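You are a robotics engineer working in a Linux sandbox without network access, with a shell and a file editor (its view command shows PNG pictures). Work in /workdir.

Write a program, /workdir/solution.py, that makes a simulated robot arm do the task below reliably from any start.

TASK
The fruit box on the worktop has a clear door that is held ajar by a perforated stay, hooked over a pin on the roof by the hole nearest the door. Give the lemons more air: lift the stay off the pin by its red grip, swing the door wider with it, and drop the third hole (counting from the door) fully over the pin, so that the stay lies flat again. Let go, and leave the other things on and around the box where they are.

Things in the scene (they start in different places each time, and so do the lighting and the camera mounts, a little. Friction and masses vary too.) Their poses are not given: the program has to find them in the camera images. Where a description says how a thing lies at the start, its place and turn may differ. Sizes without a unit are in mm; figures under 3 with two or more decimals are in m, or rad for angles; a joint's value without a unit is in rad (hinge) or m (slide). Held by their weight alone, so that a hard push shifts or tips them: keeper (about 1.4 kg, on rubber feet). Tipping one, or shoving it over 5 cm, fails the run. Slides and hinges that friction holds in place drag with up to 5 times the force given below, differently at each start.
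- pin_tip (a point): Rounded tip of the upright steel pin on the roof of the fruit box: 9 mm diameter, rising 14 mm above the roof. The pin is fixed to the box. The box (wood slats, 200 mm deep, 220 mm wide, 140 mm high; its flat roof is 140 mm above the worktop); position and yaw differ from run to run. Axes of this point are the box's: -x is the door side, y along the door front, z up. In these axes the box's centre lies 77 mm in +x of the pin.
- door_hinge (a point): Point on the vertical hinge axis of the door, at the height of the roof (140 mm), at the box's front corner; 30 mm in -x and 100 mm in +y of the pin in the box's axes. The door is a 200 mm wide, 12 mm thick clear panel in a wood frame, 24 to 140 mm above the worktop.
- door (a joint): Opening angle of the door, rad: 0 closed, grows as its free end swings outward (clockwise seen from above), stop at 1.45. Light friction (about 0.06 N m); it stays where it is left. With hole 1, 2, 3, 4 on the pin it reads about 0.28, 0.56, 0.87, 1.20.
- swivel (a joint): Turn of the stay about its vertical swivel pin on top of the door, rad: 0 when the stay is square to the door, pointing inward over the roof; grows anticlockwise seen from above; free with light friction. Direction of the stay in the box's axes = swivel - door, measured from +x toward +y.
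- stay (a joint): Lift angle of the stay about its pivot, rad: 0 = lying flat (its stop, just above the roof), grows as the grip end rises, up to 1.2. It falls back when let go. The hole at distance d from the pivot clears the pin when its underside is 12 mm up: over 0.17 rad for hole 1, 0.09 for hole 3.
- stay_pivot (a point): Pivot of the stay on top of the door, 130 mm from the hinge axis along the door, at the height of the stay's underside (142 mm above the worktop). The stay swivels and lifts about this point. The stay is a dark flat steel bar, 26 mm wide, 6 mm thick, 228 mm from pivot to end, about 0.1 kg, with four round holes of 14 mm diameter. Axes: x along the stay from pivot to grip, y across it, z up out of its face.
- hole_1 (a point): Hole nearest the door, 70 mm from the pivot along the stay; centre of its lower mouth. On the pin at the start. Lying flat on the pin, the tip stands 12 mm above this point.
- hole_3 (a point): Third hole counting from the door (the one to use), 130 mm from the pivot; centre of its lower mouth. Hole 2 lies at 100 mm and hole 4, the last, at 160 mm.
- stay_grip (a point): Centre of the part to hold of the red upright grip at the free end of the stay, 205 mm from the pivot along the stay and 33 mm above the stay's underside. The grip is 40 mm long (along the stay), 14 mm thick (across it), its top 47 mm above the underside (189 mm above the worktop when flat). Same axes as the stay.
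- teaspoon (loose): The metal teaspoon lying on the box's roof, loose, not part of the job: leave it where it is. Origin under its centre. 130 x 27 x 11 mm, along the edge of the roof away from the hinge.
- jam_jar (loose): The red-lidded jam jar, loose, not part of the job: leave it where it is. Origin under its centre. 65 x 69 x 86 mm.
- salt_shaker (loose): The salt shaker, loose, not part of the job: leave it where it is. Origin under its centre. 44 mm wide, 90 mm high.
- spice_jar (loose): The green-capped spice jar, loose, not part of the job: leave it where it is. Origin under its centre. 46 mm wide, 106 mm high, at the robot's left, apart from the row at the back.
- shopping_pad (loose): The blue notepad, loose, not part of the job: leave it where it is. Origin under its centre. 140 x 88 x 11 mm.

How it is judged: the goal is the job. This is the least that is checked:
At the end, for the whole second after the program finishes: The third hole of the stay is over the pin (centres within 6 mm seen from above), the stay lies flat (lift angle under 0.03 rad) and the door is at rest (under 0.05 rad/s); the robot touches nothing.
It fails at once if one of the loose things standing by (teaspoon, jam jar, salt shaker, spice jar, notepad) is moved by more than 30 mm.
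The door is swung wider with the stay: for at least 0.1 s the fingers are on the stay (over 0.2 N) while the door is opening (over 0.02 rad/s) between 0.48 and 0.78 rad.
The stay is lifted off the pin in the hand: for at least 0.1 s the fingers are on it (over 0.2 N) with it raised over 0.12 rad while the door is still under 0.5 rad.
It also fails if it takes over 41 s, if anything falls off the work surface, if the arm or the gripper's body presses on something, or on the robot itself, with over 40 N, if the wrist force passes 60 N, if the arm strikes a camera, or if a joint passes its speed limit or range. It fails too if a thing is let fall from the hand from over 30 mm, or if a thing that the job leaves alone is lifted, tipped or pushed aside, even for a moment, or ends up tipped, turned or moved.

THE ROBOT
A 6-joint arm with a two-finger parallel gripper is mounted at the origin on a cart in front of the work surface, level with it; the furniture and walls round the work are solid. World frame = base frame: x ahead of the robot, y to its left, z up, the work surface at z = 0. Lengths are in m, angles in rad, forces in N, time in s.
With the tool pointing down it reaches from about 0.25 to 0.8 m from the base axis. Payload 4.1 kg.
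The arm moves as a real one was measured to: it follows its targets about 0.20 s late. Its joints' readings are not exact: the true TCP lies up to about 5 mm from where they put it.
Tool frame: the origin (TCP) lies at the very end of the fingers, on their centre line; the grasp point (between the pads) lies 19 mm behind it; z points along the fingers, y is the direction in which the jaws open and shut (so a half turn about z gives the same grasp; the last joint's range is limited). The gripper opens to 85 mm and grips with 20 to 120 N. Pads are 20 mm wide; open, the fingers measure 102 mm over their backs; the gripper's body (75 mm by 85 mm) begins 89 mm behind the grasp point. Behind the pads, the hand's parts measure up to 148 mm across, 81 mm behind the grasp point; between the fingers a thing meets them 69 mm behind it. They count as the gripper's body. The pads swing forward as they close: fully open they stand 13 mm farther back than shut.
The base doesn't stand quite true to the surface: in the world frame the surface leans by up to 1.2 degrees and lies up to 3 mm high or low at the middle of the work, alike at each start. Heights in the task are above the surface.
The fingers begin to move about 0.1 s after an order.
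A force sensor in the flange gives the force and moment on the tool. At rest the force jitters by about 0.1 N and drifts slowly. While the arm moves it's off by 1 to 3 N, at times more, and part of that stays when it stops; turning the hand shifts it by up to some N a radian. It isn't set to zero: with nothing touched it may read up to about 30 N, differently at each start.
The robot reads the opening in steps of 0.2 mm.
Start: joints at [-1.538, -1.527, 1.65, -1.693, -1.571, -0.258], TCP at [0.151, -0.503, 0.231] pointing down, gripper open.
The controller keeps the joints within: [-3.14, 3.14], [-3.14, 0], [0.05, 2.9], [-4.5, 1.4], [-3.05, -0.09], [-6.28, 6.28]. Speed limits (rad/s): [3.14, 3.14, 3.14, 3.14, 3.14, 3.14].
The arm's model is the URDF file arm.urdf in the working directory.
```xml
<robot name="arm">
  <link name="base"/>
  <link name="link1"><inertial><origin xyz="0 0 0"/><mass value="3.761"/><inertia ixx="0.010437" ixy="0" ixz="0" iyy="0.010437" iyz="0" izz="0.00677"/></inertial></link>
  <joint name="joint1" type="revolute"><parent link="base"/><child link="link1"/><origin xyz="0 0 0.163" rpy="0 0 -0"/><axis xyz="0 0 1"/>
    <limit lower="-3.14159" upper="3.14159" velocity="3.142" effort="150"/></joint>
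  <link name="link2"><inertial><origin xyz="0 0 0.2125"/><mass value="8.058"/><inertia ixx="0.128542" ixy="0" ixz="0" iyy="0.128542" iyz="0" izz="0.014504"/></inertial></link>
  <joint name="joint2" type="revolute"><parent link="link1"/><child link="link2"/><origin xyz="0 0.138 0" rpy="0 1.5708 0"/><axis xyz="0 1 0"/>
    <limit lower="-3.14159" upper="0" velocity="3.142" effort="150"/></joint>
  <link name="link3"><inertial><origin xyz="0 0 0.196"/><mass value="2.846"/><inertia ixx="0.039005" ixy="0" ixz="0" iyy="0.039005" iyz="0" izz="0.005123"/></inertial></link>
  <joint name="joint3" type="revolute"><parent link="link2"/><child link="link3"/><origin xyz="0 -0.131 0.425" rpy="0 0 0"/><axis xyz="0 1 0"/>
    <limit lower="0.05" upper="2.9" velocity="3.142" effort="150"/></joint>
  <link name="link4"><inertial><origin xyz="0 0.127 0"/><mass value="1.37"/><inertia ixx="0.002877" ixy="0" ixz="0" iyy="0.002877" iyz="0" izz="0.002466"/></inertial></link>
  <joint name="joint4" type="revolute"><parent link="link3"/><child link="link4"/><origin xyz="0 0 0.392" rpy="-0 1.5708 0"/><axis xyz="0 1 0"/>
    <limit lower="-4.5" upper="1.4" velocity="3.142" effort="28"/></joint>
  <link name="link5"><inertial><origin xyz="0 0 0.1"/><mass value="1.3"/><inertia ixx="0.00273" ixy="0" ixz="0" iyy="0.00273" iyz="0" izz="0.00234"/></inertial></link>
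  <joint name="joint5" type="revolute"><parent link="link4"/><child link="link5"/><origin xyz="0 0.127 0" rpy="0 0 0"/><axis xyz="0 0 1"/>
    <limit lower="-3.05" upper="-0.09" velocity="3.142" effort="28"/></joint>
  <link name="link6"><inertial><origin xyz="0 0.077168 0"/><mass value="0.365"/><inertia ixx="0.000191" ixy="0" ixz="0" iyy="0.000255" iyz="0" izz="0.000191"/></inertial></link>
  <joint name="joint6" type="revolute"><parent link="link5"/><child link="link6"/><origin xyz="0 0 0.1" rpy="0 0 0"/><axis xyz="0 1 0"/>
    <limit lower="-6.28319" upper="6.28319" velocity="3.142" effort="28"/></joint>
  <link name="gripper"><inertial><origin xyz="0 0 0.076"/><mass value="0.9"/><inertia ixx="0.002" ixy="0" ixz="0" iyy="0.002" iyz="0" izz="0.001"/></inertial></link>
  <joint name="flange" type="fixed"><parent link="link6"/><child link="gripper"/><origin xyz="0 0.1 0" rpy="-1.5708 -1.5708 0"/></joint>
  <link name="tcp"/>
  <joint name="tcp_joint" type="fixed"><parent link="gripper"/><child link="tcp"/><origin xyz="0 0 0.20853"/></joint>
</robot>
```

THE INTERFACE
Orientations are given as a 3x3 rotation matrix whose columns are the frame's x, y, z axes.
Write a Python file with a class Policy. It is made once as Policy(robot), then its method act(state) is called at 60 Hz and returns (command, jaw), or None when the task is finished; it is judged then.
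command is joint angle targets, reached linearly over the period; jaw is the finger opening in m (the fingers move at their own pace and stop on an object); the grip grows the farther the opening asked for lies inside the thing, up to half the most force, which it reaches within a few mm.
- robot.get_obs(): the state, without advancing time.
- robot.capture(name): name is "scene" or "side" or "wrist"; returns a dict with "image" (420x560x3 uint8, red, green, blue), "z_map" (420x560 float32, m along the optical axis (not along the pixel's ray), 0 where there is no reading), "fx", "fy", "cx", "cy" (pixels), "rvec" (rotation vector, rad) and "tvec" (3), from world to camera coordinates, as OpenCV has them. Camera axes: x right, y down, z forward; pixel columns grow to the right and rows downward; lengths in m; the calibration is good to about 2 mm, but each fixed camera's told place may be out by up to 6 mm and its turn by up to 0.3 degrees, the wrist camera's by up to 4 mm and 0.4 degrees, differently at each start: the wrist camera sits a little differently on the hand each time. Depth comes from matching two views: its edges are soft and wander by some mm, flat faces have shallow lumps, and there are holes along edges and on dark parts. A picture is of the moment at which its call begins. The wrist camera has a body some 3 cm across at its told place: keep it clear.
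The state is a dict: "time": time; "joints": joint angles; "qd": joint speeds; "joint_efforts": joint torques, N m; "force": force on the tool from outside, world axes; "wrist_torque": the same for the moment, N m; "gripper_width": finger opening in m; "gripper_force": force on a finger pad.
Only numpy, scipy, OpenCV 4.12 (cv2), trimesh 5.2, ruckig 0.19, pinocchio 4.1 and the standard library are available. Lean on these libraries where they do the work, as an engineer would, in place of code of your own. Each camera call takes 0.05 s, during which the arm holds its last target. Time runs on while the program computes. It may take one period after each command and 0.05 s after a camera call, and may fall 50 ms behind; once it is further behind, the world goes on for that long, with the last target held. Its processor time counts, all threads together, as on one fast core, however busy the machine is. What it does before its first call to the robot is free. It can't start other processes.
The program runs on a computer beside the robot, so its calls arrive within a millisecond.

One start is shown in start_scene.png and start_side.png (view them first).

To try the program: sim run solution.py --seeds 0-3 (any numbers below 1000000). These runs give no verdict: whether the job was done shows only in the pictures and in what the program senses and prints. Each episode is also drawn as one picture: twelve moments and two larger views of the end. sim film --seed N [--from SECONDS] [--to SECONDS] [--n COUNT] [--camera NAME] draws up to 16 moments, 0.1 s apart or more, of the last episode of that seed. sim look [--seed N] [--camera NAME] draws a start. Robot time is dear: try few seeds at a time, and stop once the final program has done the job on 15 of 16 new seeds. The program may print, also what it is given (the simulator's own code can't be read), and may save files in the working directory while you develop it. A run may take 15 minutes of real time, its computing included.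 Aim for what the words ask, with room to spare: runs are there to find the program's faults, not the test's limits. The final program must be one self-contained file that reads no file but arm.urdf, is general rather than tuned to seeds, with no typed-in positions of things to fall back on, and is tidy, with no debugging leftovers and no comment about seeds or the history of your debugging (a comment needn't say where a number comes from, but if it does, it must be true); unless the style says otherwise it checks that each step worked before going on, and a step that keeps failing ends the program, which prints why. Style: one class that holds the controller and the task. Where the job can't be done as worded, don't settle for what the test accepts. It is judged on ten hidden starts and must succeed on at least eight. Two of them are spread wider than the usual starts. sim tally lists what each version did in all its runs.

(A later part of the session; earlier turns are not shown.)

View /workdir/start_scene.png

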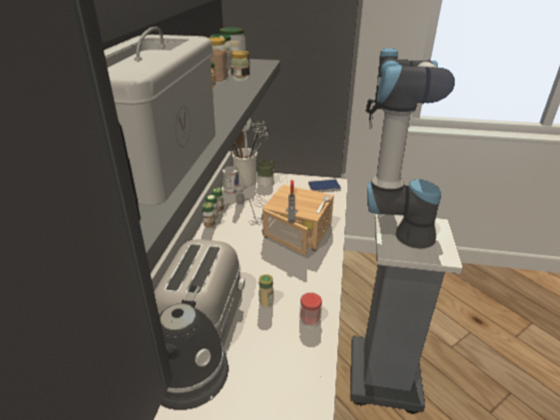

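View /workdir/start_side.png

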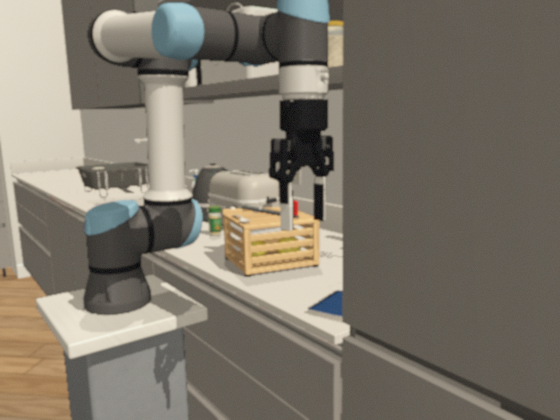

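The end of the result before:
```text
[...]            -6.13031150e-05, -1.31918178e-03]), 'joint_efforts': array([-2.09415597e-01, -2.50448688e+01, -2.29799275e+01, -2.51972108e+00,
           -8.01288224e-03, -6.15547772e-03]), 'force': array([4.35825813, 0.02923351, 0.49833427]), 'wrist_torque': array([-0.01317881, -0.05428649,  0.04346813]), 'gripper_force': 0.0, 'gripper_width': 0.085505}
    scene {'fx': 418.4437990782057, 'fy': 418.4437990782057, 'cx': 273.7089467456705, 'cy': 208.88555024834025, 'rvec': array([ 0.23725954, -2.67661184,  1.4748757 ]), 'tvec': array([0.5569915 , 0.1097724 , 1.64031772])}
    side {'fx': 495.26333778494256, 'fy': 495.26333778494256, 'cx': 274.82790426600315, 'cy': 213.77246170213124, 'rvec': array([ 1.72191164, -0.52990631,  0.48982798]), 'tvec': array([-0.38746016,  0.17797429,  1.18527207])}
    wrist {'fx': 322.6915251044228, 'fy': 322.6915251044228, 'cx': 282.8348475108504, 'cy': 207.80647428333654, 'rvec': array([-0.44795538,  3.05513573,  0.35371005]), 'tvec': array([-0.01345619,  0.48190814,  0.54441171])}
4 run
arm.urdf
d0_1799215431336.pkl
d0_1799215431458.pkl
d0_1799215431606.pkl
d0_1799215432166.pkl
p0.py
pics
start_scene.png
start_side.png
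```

```bash
cd /workdir; mkdir -p dev; i=0; for f in d0_*.pkl; do mv $f dev/s$i.pkl; i=$((i+1)); done
cat > dev/v.py <<'E'
import pickle,cv2,numpy as np
rows=[]
for i in range(4):
    d=pickle.load(open(f'dev/s{i}.pkl','rb'))
    a=cv2.resize(d['scene']['image'][140:300,200:380],None,fx=420/160,fy=420/160,interpolation=cv2.INTER_CUBIC)
    z=d['scene']['z_map'][140:300,200:380]
    zz=cv2.applyColorMap(np.clip((z-1.2)/.7*255,0,255).astype('u1'),cv2.COLORMAP_JET);zz[z==0]=0
    zz=cv2.resize(zz,a.shape[1::-1],interpolation=0)
    rows.append(np.hstack([a,zz,d['wrist']['image']]))
    for n in('scene','side','wrist'):
        R=cv2.Rodrigues(d[n]['rvec'])[0];print(n,-R.T@d[n]['tvec'],R[2])
cv2.imwrite('dev/v.png',np.vstack(rows)[:,:,::-1])
E
python3 dev/v.py; python3 -c "import matplotlib"
```

View /workdir/dev/v.png

View /workdir/pics/look_1.png

```text
scene [0.31875205 1.39290469 0.96122293] [ 0.14251879 -0.82924539 -0.54040769]
side [-0.34105936 -1.12388972  0.43417427] [ 0.57676013  0.79569899 -0.18496179]
wrist [ 0.15761472 -0.57241505  0.41987861] [-0.06581725  0.21883722 -0.97353909]
scene [0.33965069 1.41157182 0.95546701] [ 0.15015645 -0.82861459 -0.53930594]
side [-0.3461907  -1.1188223   0.43901717] [ 0.5822035   0.78424797 -0.2144626 ]
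wrist [ 0.15761195 -0.57241253  0.41988224] [-0.06581725  0.21883722 -0.97353909]
scene [0.32825898 1.40459383 0.96555371] [ 0.14096983 -0.83317868 -0.53473432]
side [-0.36407006 -1.12635681  0.43063144] [ 0.58406743  0.78591826 -0.20297222]
wrist [ 0.15761345 -0.57241306  0.41988323] [-0.06581725  0.21883722 -0.97353909]
scene [0.32350882 1.39317872 0.95268039] [ 0.12874637 -0.83583603 -0.53366891]
side [-0.36352343 -1.12388439  0.41564274] [ 0.58827713  0.78679627 -0.18676628]
wrist [ 0.1576127  -0.57241235  0.41988429] [-0.06581725  0.21883722 -0.97353909]
Traceback (most recent call last):
  File "<string>", line 1, in <module>
    import matplotlib
ModuleNotFoundError: No module named 'matplotlib'
```

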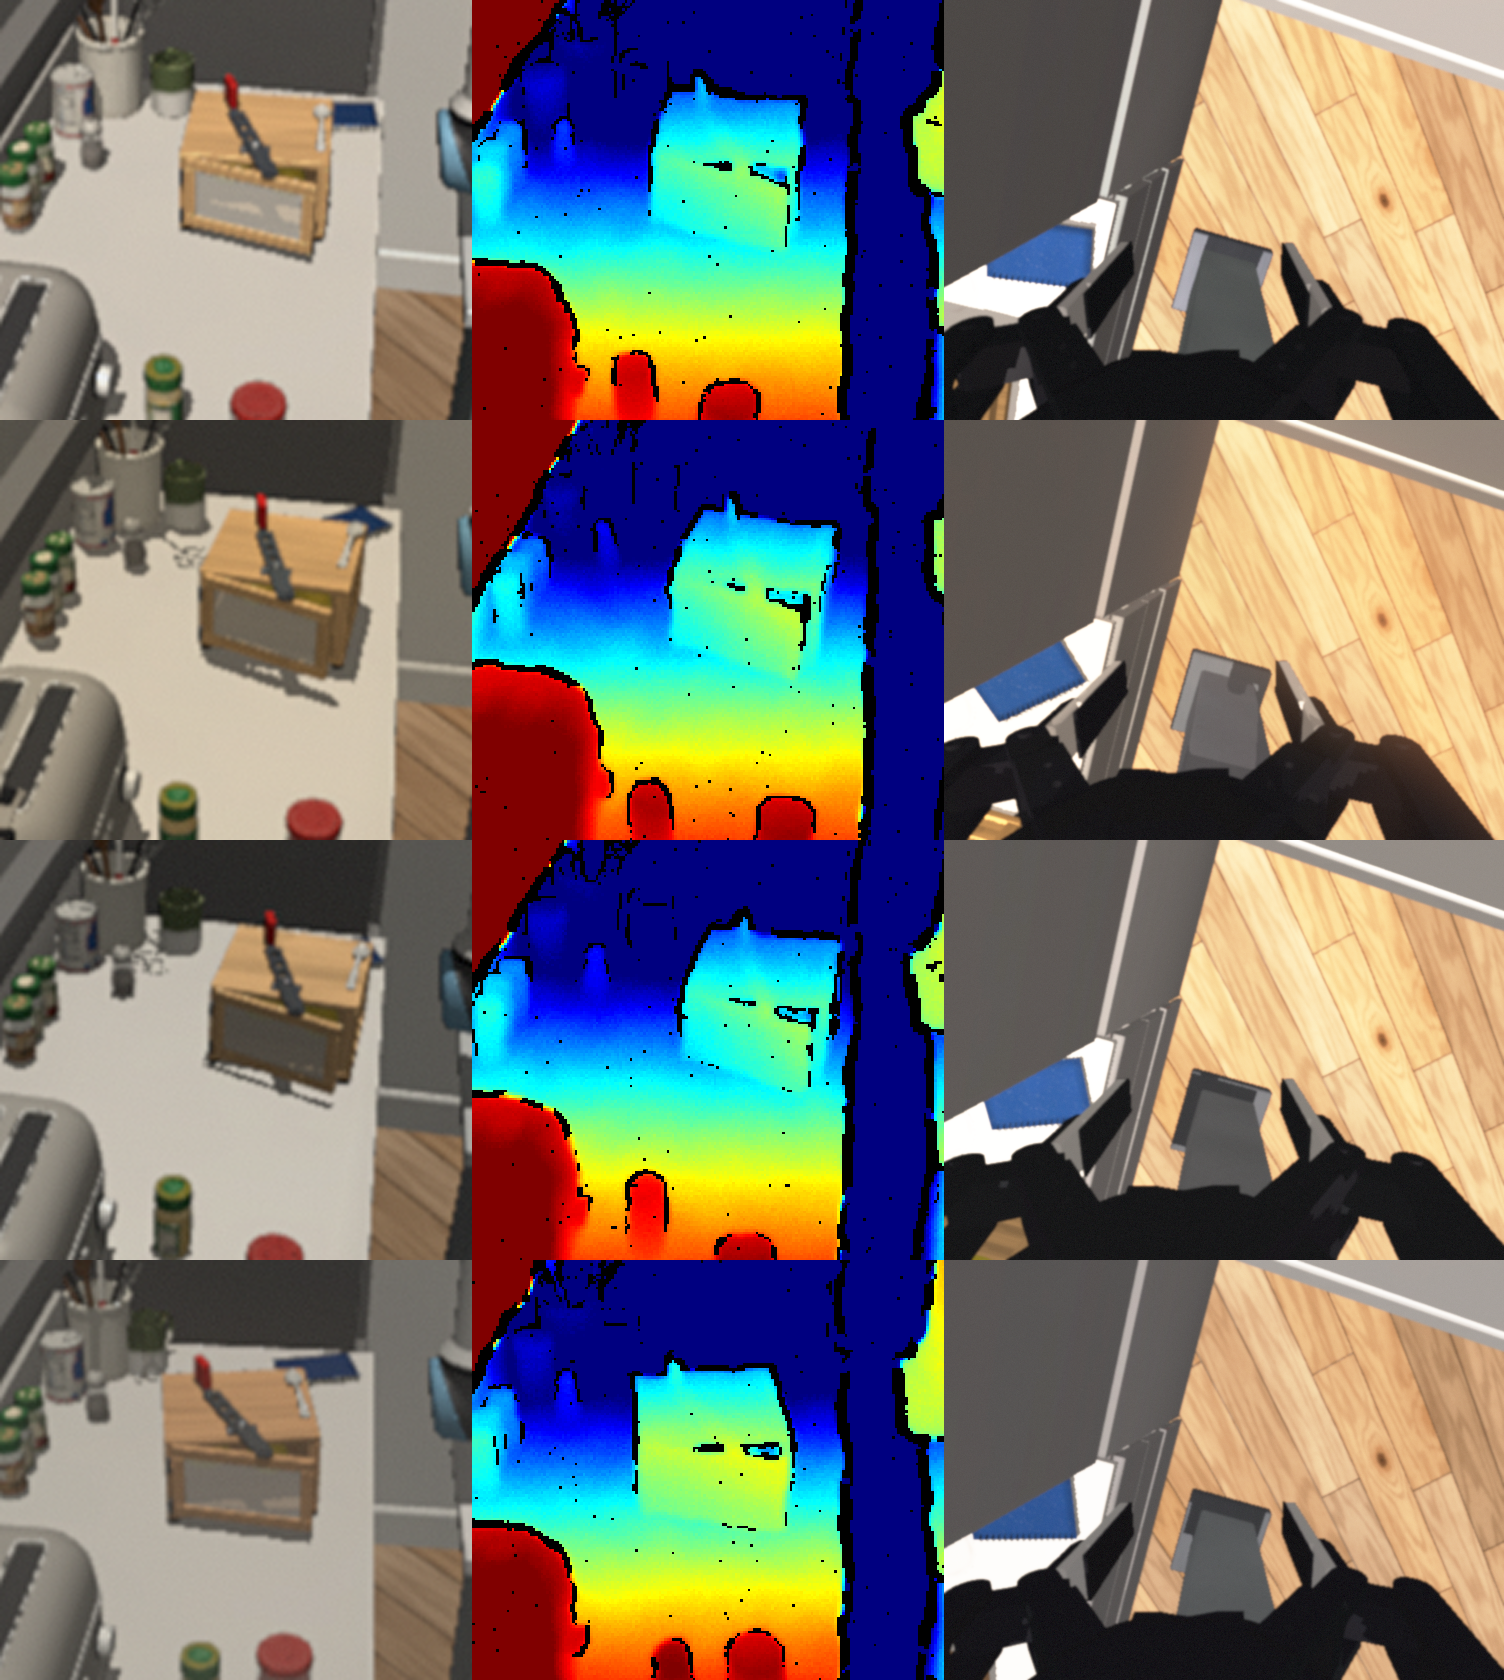

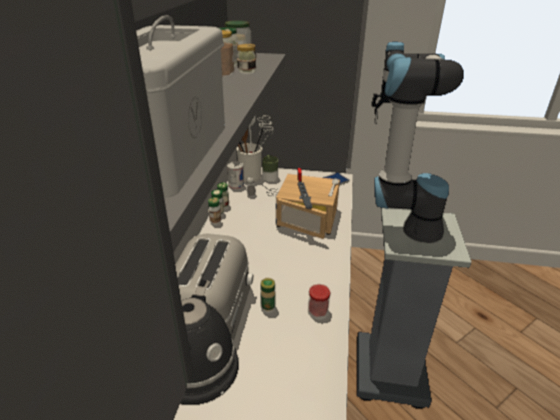

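```bash
cd /workdir; cat > dev/c.py <<'E'
import pickle,cv2,numpy as np,pinocchio as pin
np.set_printoptions(precision=4,suppress=True,linewidth=160)
def cloud(c):
    z=c['z_map'];v,u=np.indices(z.shape)
    P=np.stack([(u-c['cx'])/c['fx']*z,(v-c['cy'])/c['fy']*z,z],-1)
    R=cv2.Rodrigues(c['rvec'])[0]
    return (P-c['tvec'])@R
m=pin.buildModelFromUrdf('/workdir/arm.urdf');D=m.createData()
def fk(q):
    pin.framesForwardKinematics(m,D,np.array(q));return D.oMf[m.getFrameId('tcp')].homogeneous.copy()
def camT(c):
    R=cv2.Rodrigues(c['rvec'])[0];T=np.eye(4);T[:3,:3]=R.T;T[:3,3]=-R.T@c['tvec'];return T
E
cat > dev/v2.py <<'E'
from c import *
out=[]
for i in (0,2):
    d=pickle.load(open(f'dev/s{i}.pkl','rb'))
    im=np.zeros((700,900,3),'u1');h=np.zeros((700,900),'u1')
    P=np.vstack([cloud(d[n])[d[n]['z_map']>0] for n in('scene','side','wrist')]);C=np.vstack([d[n]['image'][d[n]['z_map']>0] for n in('scene','side','wrist')])
    o=np.argsort(P[:,2]);P=P[o];C=C[o]
    r=((1.1-P[:,0])*500).astype(int);c=((0.9-P[:,1])*500).astype(int)
    k=(r>=0)&(r<699)&(c>=0)&(c<899)&(P[:,2]>-.05)
    for a in(0,1):
      for b in(0,1):
        im[r[k]+a,c[k]+b]=C[k];h[r[k]+a,c[k]+b]=np.clip(P[k,2]/.8*255+10,1,255)
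    hh=cv2.applyColorMap(h,cv2.COLORMAP_JET);hh[h==0]=0
    im=im[:,:,::-1].copy()
    for x in np.arange(0,1.1,.2): cv2.line(hh,(0,int((1.1-x)*500)),(900,int((1.1-x)*500)),(255,255,255));cv2.putText(hh,'%.1f'%x,(0,int((1.1-x)*500)),0,.5,(255,255,255))
    for y in np.arange(-.8,.9,.2): cv2.line(hh,(int((.9-y)*500),0),(int((.9-y)*500),700),(255,255,255));cv2.putText(hh,'%.1f'%y,(int((.9-y)*500),20),0,.5,(255,255,255))
    out.append(np.hstack([im,hh]))
cv2.imwrite('dev/v.png',np.vstack(out))
T=fk(d['st']['joints']);print(T);print(np.linalg.inv(T)@camT(d['wrist']))
for i in range(4):
  d=pickle.load(open(f'dev/s{i}.pkl','rb'))
  for n in('scene','side'):
    c=d[n];P=cloud(c);I=c['image'].astype(int)
    k=(I[...,0]>2*I[...,1])&(I[...,0]>60)&(P[...,2]>.14)&(P[...,2]<.2)&(c['z_map']>0)
    print(i,n,k.sum(),np.median(P[k],0),np.median(I[k],0))
E
python3 dev/v2.py
```

View /workdir/dev/v.png

```text
[[ 0.2867 -0.958   0.      0.1505]
 [-0.958  -0.2867  0.0001 -0.5029]
 [-0.0001 -0.0001 -1.      0.2311]
 [ 0.      0.      0.      1.    ]]
[[ 0.0004 -0.9736 -0.2284  0.0686]
 [ 1.      0.0003  0.0004  0.0131]
 [-0.0003 -0.2284  0.9736 -0.1887]
 [ 0.      0.      0.      1.    ]]
0 scene 34 [ 0.5171 -0.0909  0.162 ] [130.5  27.   24. ]
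0 side 0 [nan nan nan] [nan nan nan]
1 scene 23 [ 0.5034 -0.0685  0.1602] [97. 22. 19.]
1 side 148 [ 0.4964 -0.0857  0.1651] [165.  41.  35.]
2 scene 23 [ 0.4655 -0.1161  0.1765] [72. 12. 10.]
2 side 139 [ 0.4655 -0.1235  0.1623] [131.  32.  28.]
3 scene 36 [ 0.5241 -0.0198  0.1673] [98.5 38.5 34. ]
3 side 136 [ 0.5314 -0.0335  0.1646] [134.  32.  29.]
numpy/_core/fromnumeric.py:3860: RuntimeWarning: Mean of empty slice.
  return _methods._mean(a, axis=axis, dtype=dtype,
numpy/_core/_methods.py:136: RuntimeWarning: invalid value encountered in divide
  ret = um.true_divide(
```

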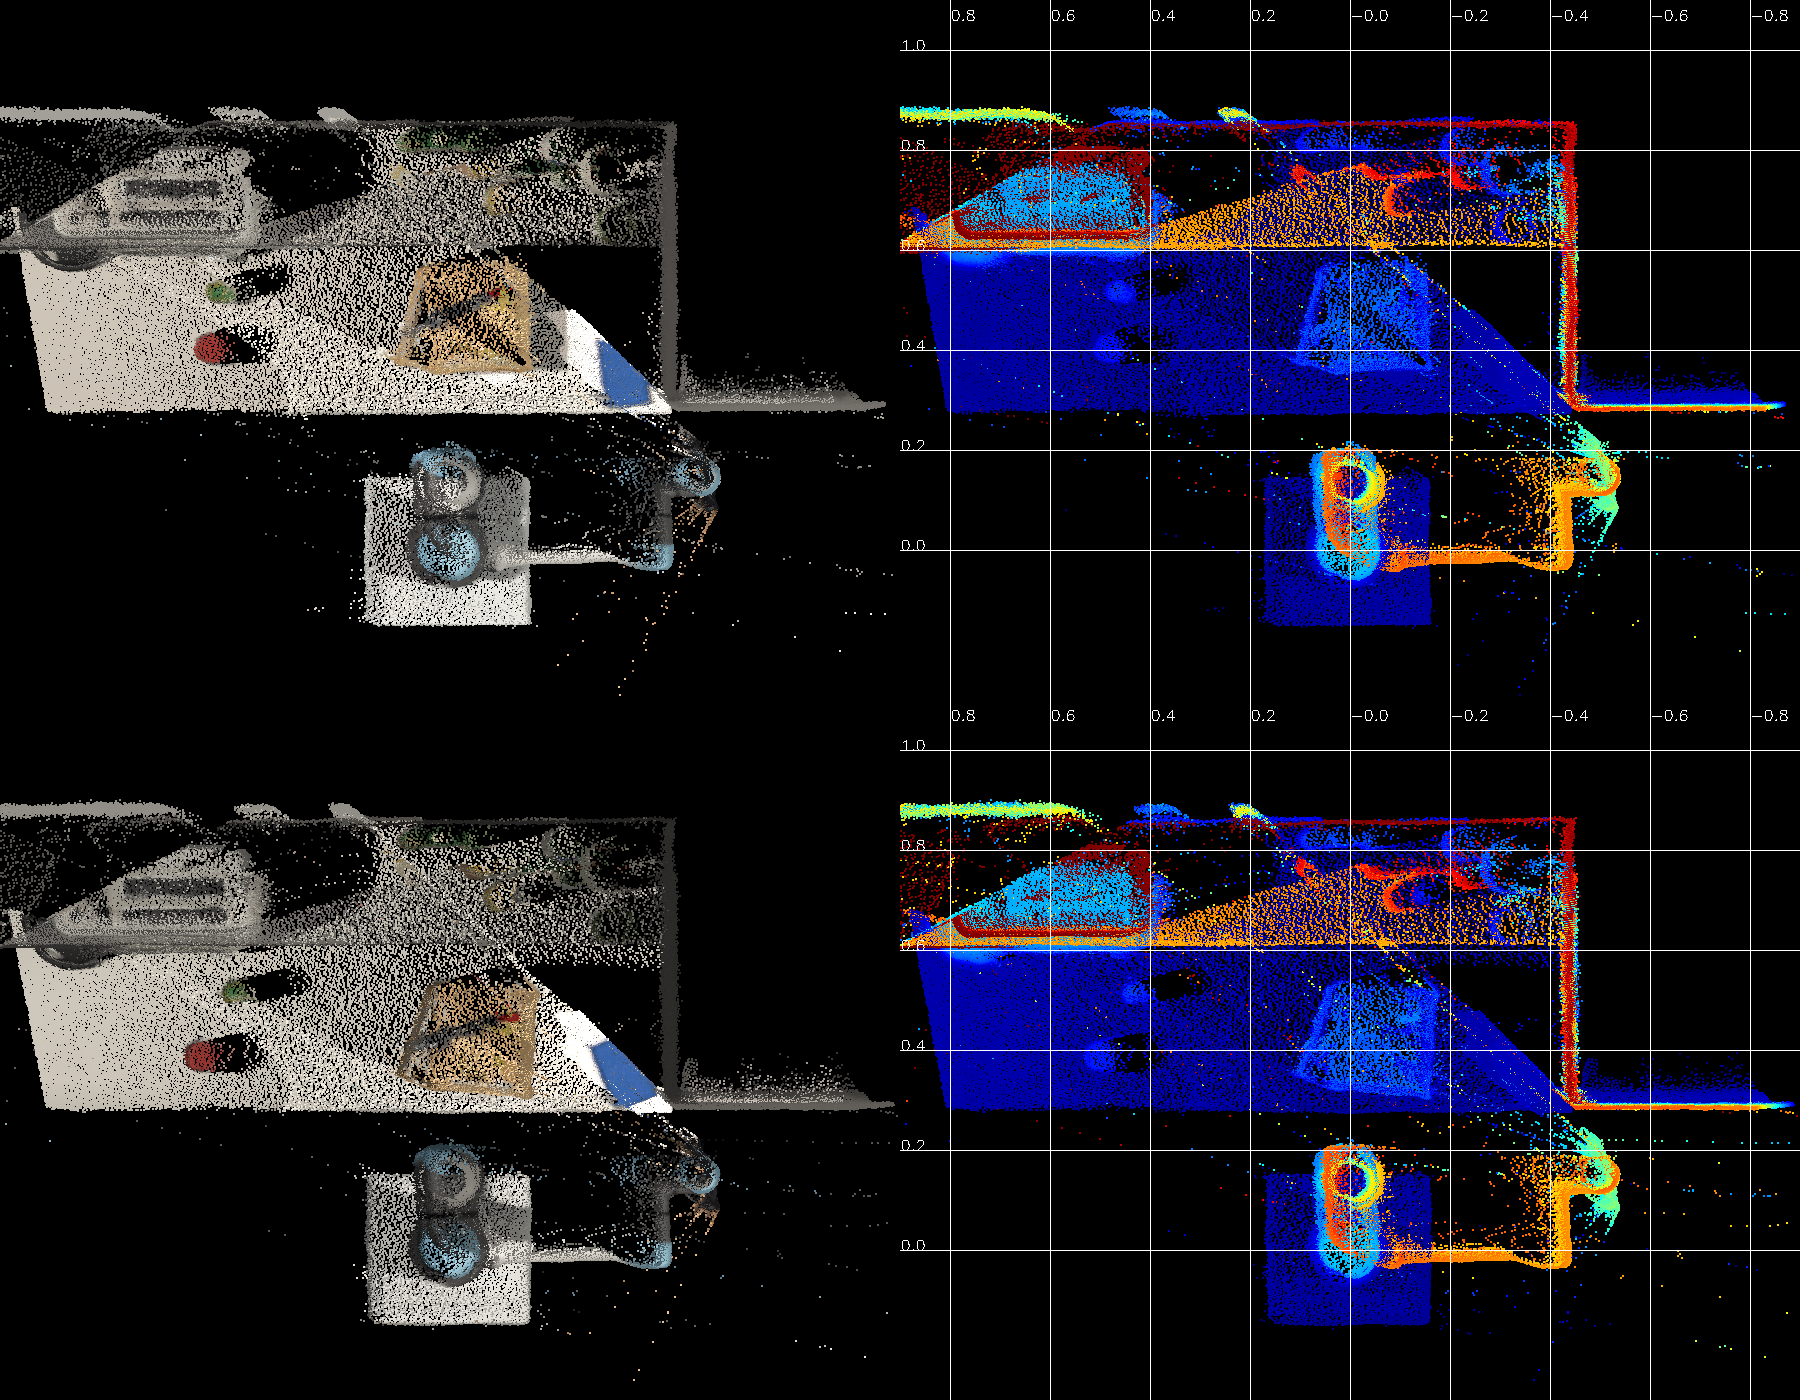

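```bash
cd /workdir; cat > dev/v3.py <<'E'
from c import *
for i in range(4):
  d=pickle.load(open(f'dev/s{i}.pkl','rb'))
  for n in('scene','side'):
    P=cloud(d[n])[d[n]['z_map']>0]
    k=(P[:,0]>.55)&(P[:,0]<.63)&(abs(P[:,1])<.3)&(P[:,2]>.3)
    print(i,n,k.sum(),np.percentile(P[k,0],[2,10,50]),np.percentile(P[k,2],[2,10,50,90,98,100]))
    k=(P[:,0]>.4)&(abs(P[:,1])<.35)&(P[:,2]>.75)
    if k.any():print('   high',k.sum(),np.percentile(P[k,0],[1,10,50]),np.percentile(P[k,2],[2,50,100]))
E
python3 dev/v3.py
cat > p1.py <<'E'
import numpy as np, pickle, time, cv2, pinocchio as pin
from scipy.interpolate import CubicSpline
def cloud(c):
    z=c['z_map'];v,u=np.indices(z.shape)
    P=np.stack([(u-c['cx'])/c['fx']*z,(v-c['cy'])/c['fy']*z,z],-1)
    return (P-c['tvec'])@cv2.Rodrigues(c['rvec'])[0]
def down(p,yaw):
    c,s=np.cos(yaw),np.sin(yaw)
    return pin.SE3(np.array([[c,s,0],[s,-c,0],[0,0,-1.]]),np.array(p,float))
class Policy:
    def __init__(s, robot):
        s.m=pin.buildModelFromUrdf('arm.urdf');s.D=s.m.createData();s.f=s.m.getFrameId('tcp')
        s.r=robot;s.g=s.run();s.jaw=.085
    def act(s, st):
        s.st=st
        try: next(s.g)
        except StopIteration: return None
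        return s.q,s.jaw
    def ik(s,T,q):
        q=q.copy()
        for i in range(100):
            pin.framesForwardKinematics(s.m,s.D,q)
            e=pin.log6(s.D.oMf[s.f].actInv(T)).vector
            if np.linalg.norm(e)<1e-6:break
            dq=np.linalg.solve(pin.computeFrameJacobian(s.m,s.D,q,s.f),e)
            q+=dq*min(1,.2/abs(dq).max())
        return q
    def go(s,Ts,dur):
        qs=[s.q]
        for T in Ts: qs.append(s.ik(T,qs[-1]))
        print(np.round(qs,2))
        sp=CubicSpline(np.linspace(0,1,len(qs)),qs,bc_type='natural')
        for t in np.linspace(0,1,int(dur*60)):
            s.q=sp(t**3*(10-15*t+6*t*t));yield
        for i in range(35):yield
    def run(s):
        s.q=s.st['joints'].copy()
        c=s.r.capture('scene');P=cloud(c);I=c['image'].astype(int)
        k=(I[...,0]>2*I[...,1])&(I[...,0]>50)&(P[...,2]>.14)&(P[...,2]<.2)&(c['z_map']>0)
        g=np.median(P[k],0);L=[]
        def snap():
            c=s.r.capture('wrist');c['st']=s.st;L.append(c)
        yield
        yield from s.go([down([.14,-.38,.28],-.8),down([.25,-.25,.3],.3),down([g[0]-.05,g[1]+.03,.32],np.pi/2)],3.5)
        snap();yield
        yield from s.go([down([g[0]-.025,g[1]+.05,.21],2.0)],1.5)
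        snap();yield
        pickle.dump(L,open('/workdir/dev/w_%d.pkl'%round(g[0]*1000),'wb'))
E
sim run p1.py --seeds 0-3
cat > dev/v4.py <<'E'
from c import *
import glob
rows=[]
for f in sorted(glob.glob('dev/w_*.pkl')):
    L=pickle.load(open(f,'rb'));c=L[0]
    h=cv2.applyColorMap(np.clip((cloud(c)[...,2]-.12)/.05*255,0,255).astype('u1'),cv2.COLORMAP_JET);h[c['z_map']==0]=0
    rows.append(np.hstack([c['image'][...,::-1],h,L[1]['image'][...,::-1]]))
cv2.imwrite('dev/v.png',np.vstack(rows))
E
python3 dev/v4.py
```

View /workdir/dev/v.png

```text
0 scene 721 [0.6085 0.6094 0.6133] [0.4991 0.5133 0.541  0.5468 0.5479 0.5494]
   high 689 [0.7699 0.8456 0.8524] [0.7512 0.7696 0.8319]
0 side 394 [0.5651 0.6    0.609 ] [0.5071 0.5184 0.5373 0.5552 0.5629 0.7333]
   high 401 [0.82   0.8426 0.8495] [0.7523 0.8013 0.8582]
1 scene 588 [0.6134 0.6148 0.6184] [0.4964 0.5124 0.5376 0.5471 0.549  0.5498]
   high 717 [0.7501 0.8524 0.8593] [0.7509 0.7729 0.801 ]
1 side 413 [0.5641 0.6012 0.614 ] [0.431  0.5091 0.5263 0.544  0.5747 0.7171]
   high 90 [0.822  0.8467 0.8534] [0.751  0.7645 0.7838]
2 scene 667 [0.611 0.612 0.616] [0.5079 0.5241 0.5525 0.5603 0.563  0.5651]
   high 800 [0.8128 0.8513 0.8567] [0.7513 0.7755 0.8473]
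2 side 366 [0.5637 0.5983 0.6147] [0.4671 0.5089 0.5252 0.5407 0.6389 0.7   ]
   high 197 [0.8249 0.85   0.8594] [0.752  0.7846 0.8149]
3 scene 817 [0.6008 0.6025 0.6072] [0.5066 0.5209 0.5492 0.5543 0.5557 0.5572]
   high 1156 [0.7959 0.8427 0.8465] [0.7514 0.7819 0.8136]
3 side 408 [0.5858 0.6066 0.6121] [0.5054 0.5093 0.5276 0.5453 0.6018 0.74  ]
   high 172 [0.6495 0.838  0.8582] [0.7512 0.7797 0.8168]
seed 0: ran (7.67 s)
  peaks (forces smoothed over 0.04 s; joint_speed as a share of its limit): {'wrist_N': 0.69, 'joint_speed': 0.38}
  printed:
    [[-1.54 -1.53  1.65 -1.69 -1.57 -0.26]
     [-1.56 -1.83  1.79 -1.53 -1.57 -0.76]
     [-1.17 -1.96  1.83 -1.44 -1.57 -1.47]
     [-0.27 -1.65  1.55 -1.46 -1.57 -1.84]]
    [[-0.27 -1.65  1.55 -1.46 -1.57 -1.84]
     [-0.21 -1.58  1.76 -1.75 -1.57 -2.21]]
seed 1: ran (7.67 s)
  peaks (forces smoothed over 0.04 s; joint_speed as a share of its limit): {'wrist_N': 0.57, 'joint_speed': 0.38}
  printed:
    [[-1.54 -1.53  1.65 -1.69 -1.57 -0.26]
     [-1.56 -1.83  1.79 -1.53 -1.57 -0.76]
     [-1.17 -1.96  1.83 -1.44 -1.57 -1.47]
     [-0.38 -1.7   1.59 -1.46 -1.57 -1.95]]
    [[-0.38 -1.7   1.59 -1.46 -1.57 -1.95]
     [-0.32 -1.63  1.81 -1.75 -1.57 -2.32]]
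seed 2: ran (7.67 s)
  peaks (forces smoothed over 0.04 s; joint_speed as a share of its limit): {'wrist_N': 0.56, 'joint_speed': 0.38}
  printed:
    [[-1.54 -1.53  1.65 -1.69 -1.57 -0.26]
     [-1.56 -1.83  1.79 -1.53 -1.57 -0.76]
     [-1.17 -1.96  1.83 -1.44 -1.57 -1.47]
     [-0.42 -1.66  1.55 -1.46 -1.57 -1.99]]
    [[-0.42 -1.66  1.55 -1.46 -1.57 -1.99]
     [-0.36 -1.6   1.77 -1.75 -1.57 -2.36]]
seed 3: ran (7.67 s)
  peaks (forces smoothed over 0.04 s; joint_speed as a share of its limit): {'wrist_N': 0.49, 'joint_speed': 0.37}
  printed:
    [[-1.54 -1.53  1.65 -1.69 -1.57 -0.26]
     [-1.56 -1.83  1.79 -1.53 -1.57 -0.76]
     [-1.17 -1.96  1.83 -1.44 -1.57 -1.47]
     [-0.52 -1.77  1.65 -1.44 -1.57 -2.09]]
    [[-0.52 -1.77  1.65 -1.44 -1.57 -2.09]
     [-0.45 -1.72  1.88 -1.74 -1.57 -2.45]]
seed 0 drawn, picture: /workdir/pics/film_8_0.png
seed 1 drawn, picture: /workdir/pics/film_8_1.png
seed 2 drawn, picture: /workdir/pics/film_8_2.png
seed 3 drawn, picture: /workdir/pics/film_8_3.png
4 run
```

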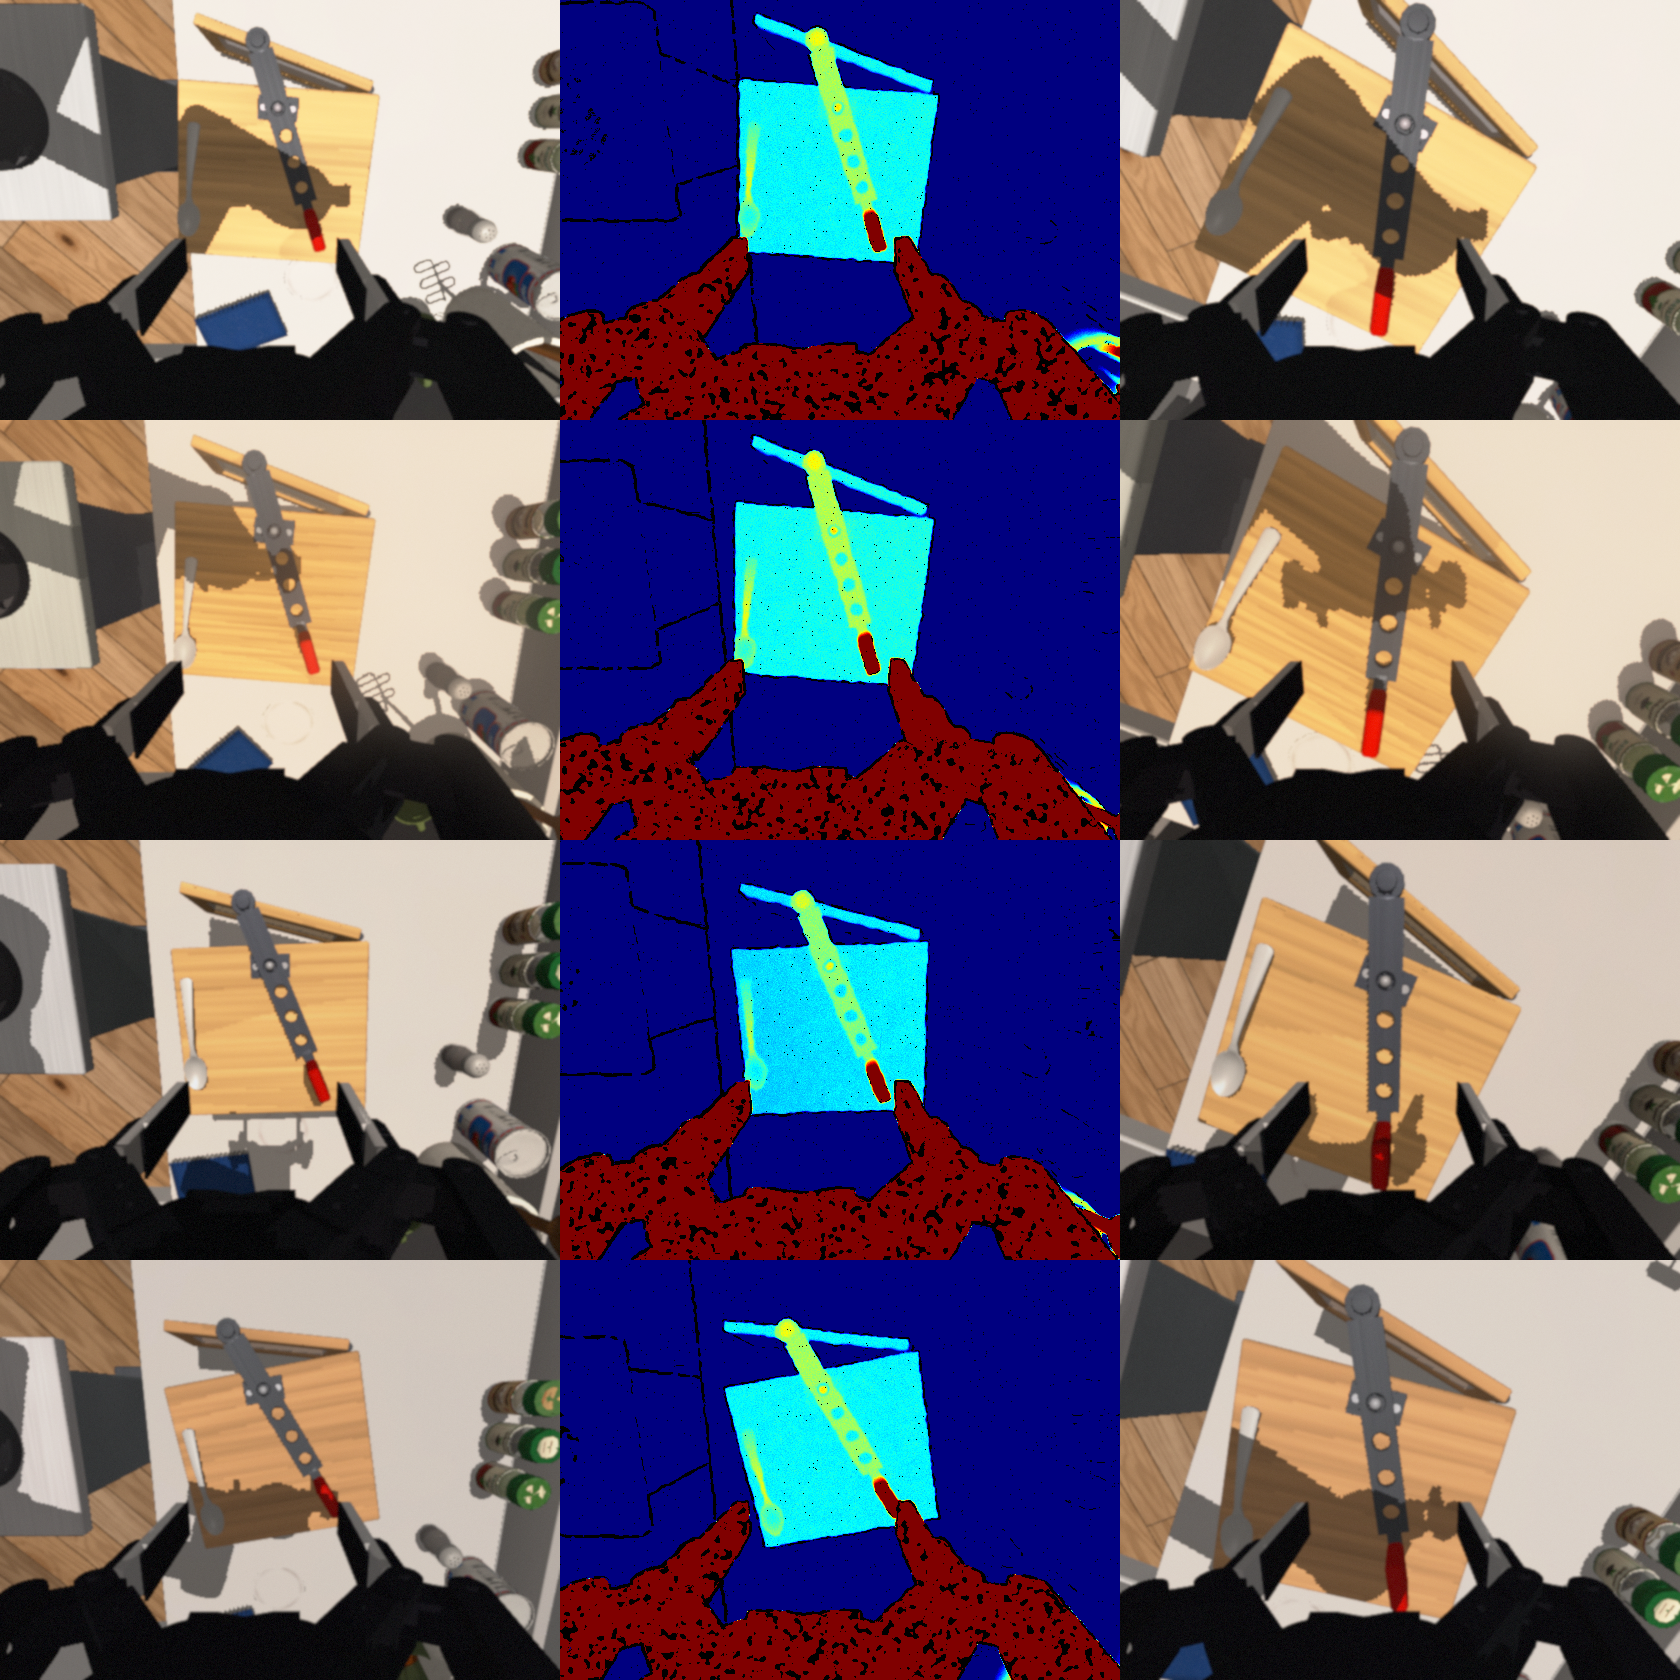

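```bash
cd /workdir; cat > dev/v5.py <<'E'
from c import *
import glob
from scipy.interpolate import griddata
rows=[]
for f in sorted(glob.glob('dev/w_*.pkl')):
  L=pickle.load(open(f,'rb'));row=[]
  for c in L:
    P=cloud(c);ok=c['z_map']>0
    k=ok&(abs(P[...,2]-.14)<.012);Q=P[k]
    A=np.c_[Q[:,:2],np.ones(len(Q))];w=np.ones(len(Q),bool)
    for t in(.005,.003,.002,.0015):
        p=np.linalg.lstsq(A[w],Q[w,2])[0];r=Q[:,2]-A@p;w=abs(r)<t
    h=P[...,2]-P[...,:2]@p[:2]-p[2]
    m=(ok&(abs(h)<.015)).astype('u1');m=cv2.morphologyEx(m,cv2.MORPH_CLOSE,np.ones((3,3)));m=cv2.morphologyEx(m,cv2.MORPH_OPEN,cv2.getStructuringElement(2,(51,51)))
    rect=cv2.minAreaRect((P[(m>0)&ok&(abs(h)<.003)][:,:2]*1000).astype('f4'))
    print(f,p,r[w].std(),np.median(Q[w,2]),rect)
    k=ok&(h>-.01)&(h<.06)
    gx,gy=np.meshgrid(np.arange(-130,130,.5)+rect[0][0],np.arange(180,-120,-.5)+rect[0][1])
    H=griddata(P[k][:,:2]*1000,np.c_[h[k],c['image'][k]],(gx,gy),'nearest')
    row.append(cv2.applyColorMap(np.clip((H[...,0]+.004)/.02*255,0,255).astype('u1'),cv2.COLORMAP_JET))
  row.append(H[...,:0:-1].astype('u1'))
  rows.append(np.hstack(row))
cv2.imwrite('dev/v.png',np.vstack(rows[:3]))
E
python3 dev/v5.py
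```

View /workdir/dev/v.png

```text
dev/w_466.pkl [0.003  0.0015 0.1378] 0.0006907296210245665 0.13898612696972315 ((417.8162841796875, -66.08671569824219), (199.0023956298828, 217.48886108398438), 85.85861206054688)
dev/w_466.pkl [0.0036 0.     0.138 ] 0.0006376912826870415 0.1394727485456584 ((416.38519287109375, -66.08187103271484), (201.64064025878906, 220.76278686523438), 85.94137573242188)
dev/w_503.pkl [0.0039 0.0009 0.1379] 0.0006889809992164387 0.13960860980585538 ((450.5481262207031, -22.944747924804688), (198.17547607421875, 217.59689331054688), 85.6625747680664)
dev/w_503.pkl [ 0.0044 -0.      0.1377] 0.0006386430687633659 0.13961728834428064 ((449.8397521972656, -24.299896240234375), (199.892333984375, 218.06179809570312), 84.89501953125)
dev/w_517.pkl [0.0086 0.0029 0.1338] 0.0006881463755172515 0.13761749455955052 ((467.985595703125, -61.16107940673828), (217.6361083984375, 199.54493713378906), 2.6723272800445557)
dev/w_517.pkl [0.0077 0.0035 0.1343] 0.0006381450602736449 0.13779541272674078 ((467.8493347167969, -60.70933532714844), (218.79222106933594, 199.4737091064453), 1.660820722579956)
dev/w_524.pkl [-0.0008  0.0004  0.1391] 0.0006889834056686024 0.13873850871285262 ((479.1157531738281, 6.736885070800781), (218.34402465820312, 199.36032104492188), 10.704748153686523)
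dev/w_524.pkl [-0.     -0.0024  0.1394] 0.0006333625476680133 0.13932923838766875 ((480.10528564453125, 6.45501708984375), (218.59646606445312, 199.7752227783203), 10.476408004760742)
```

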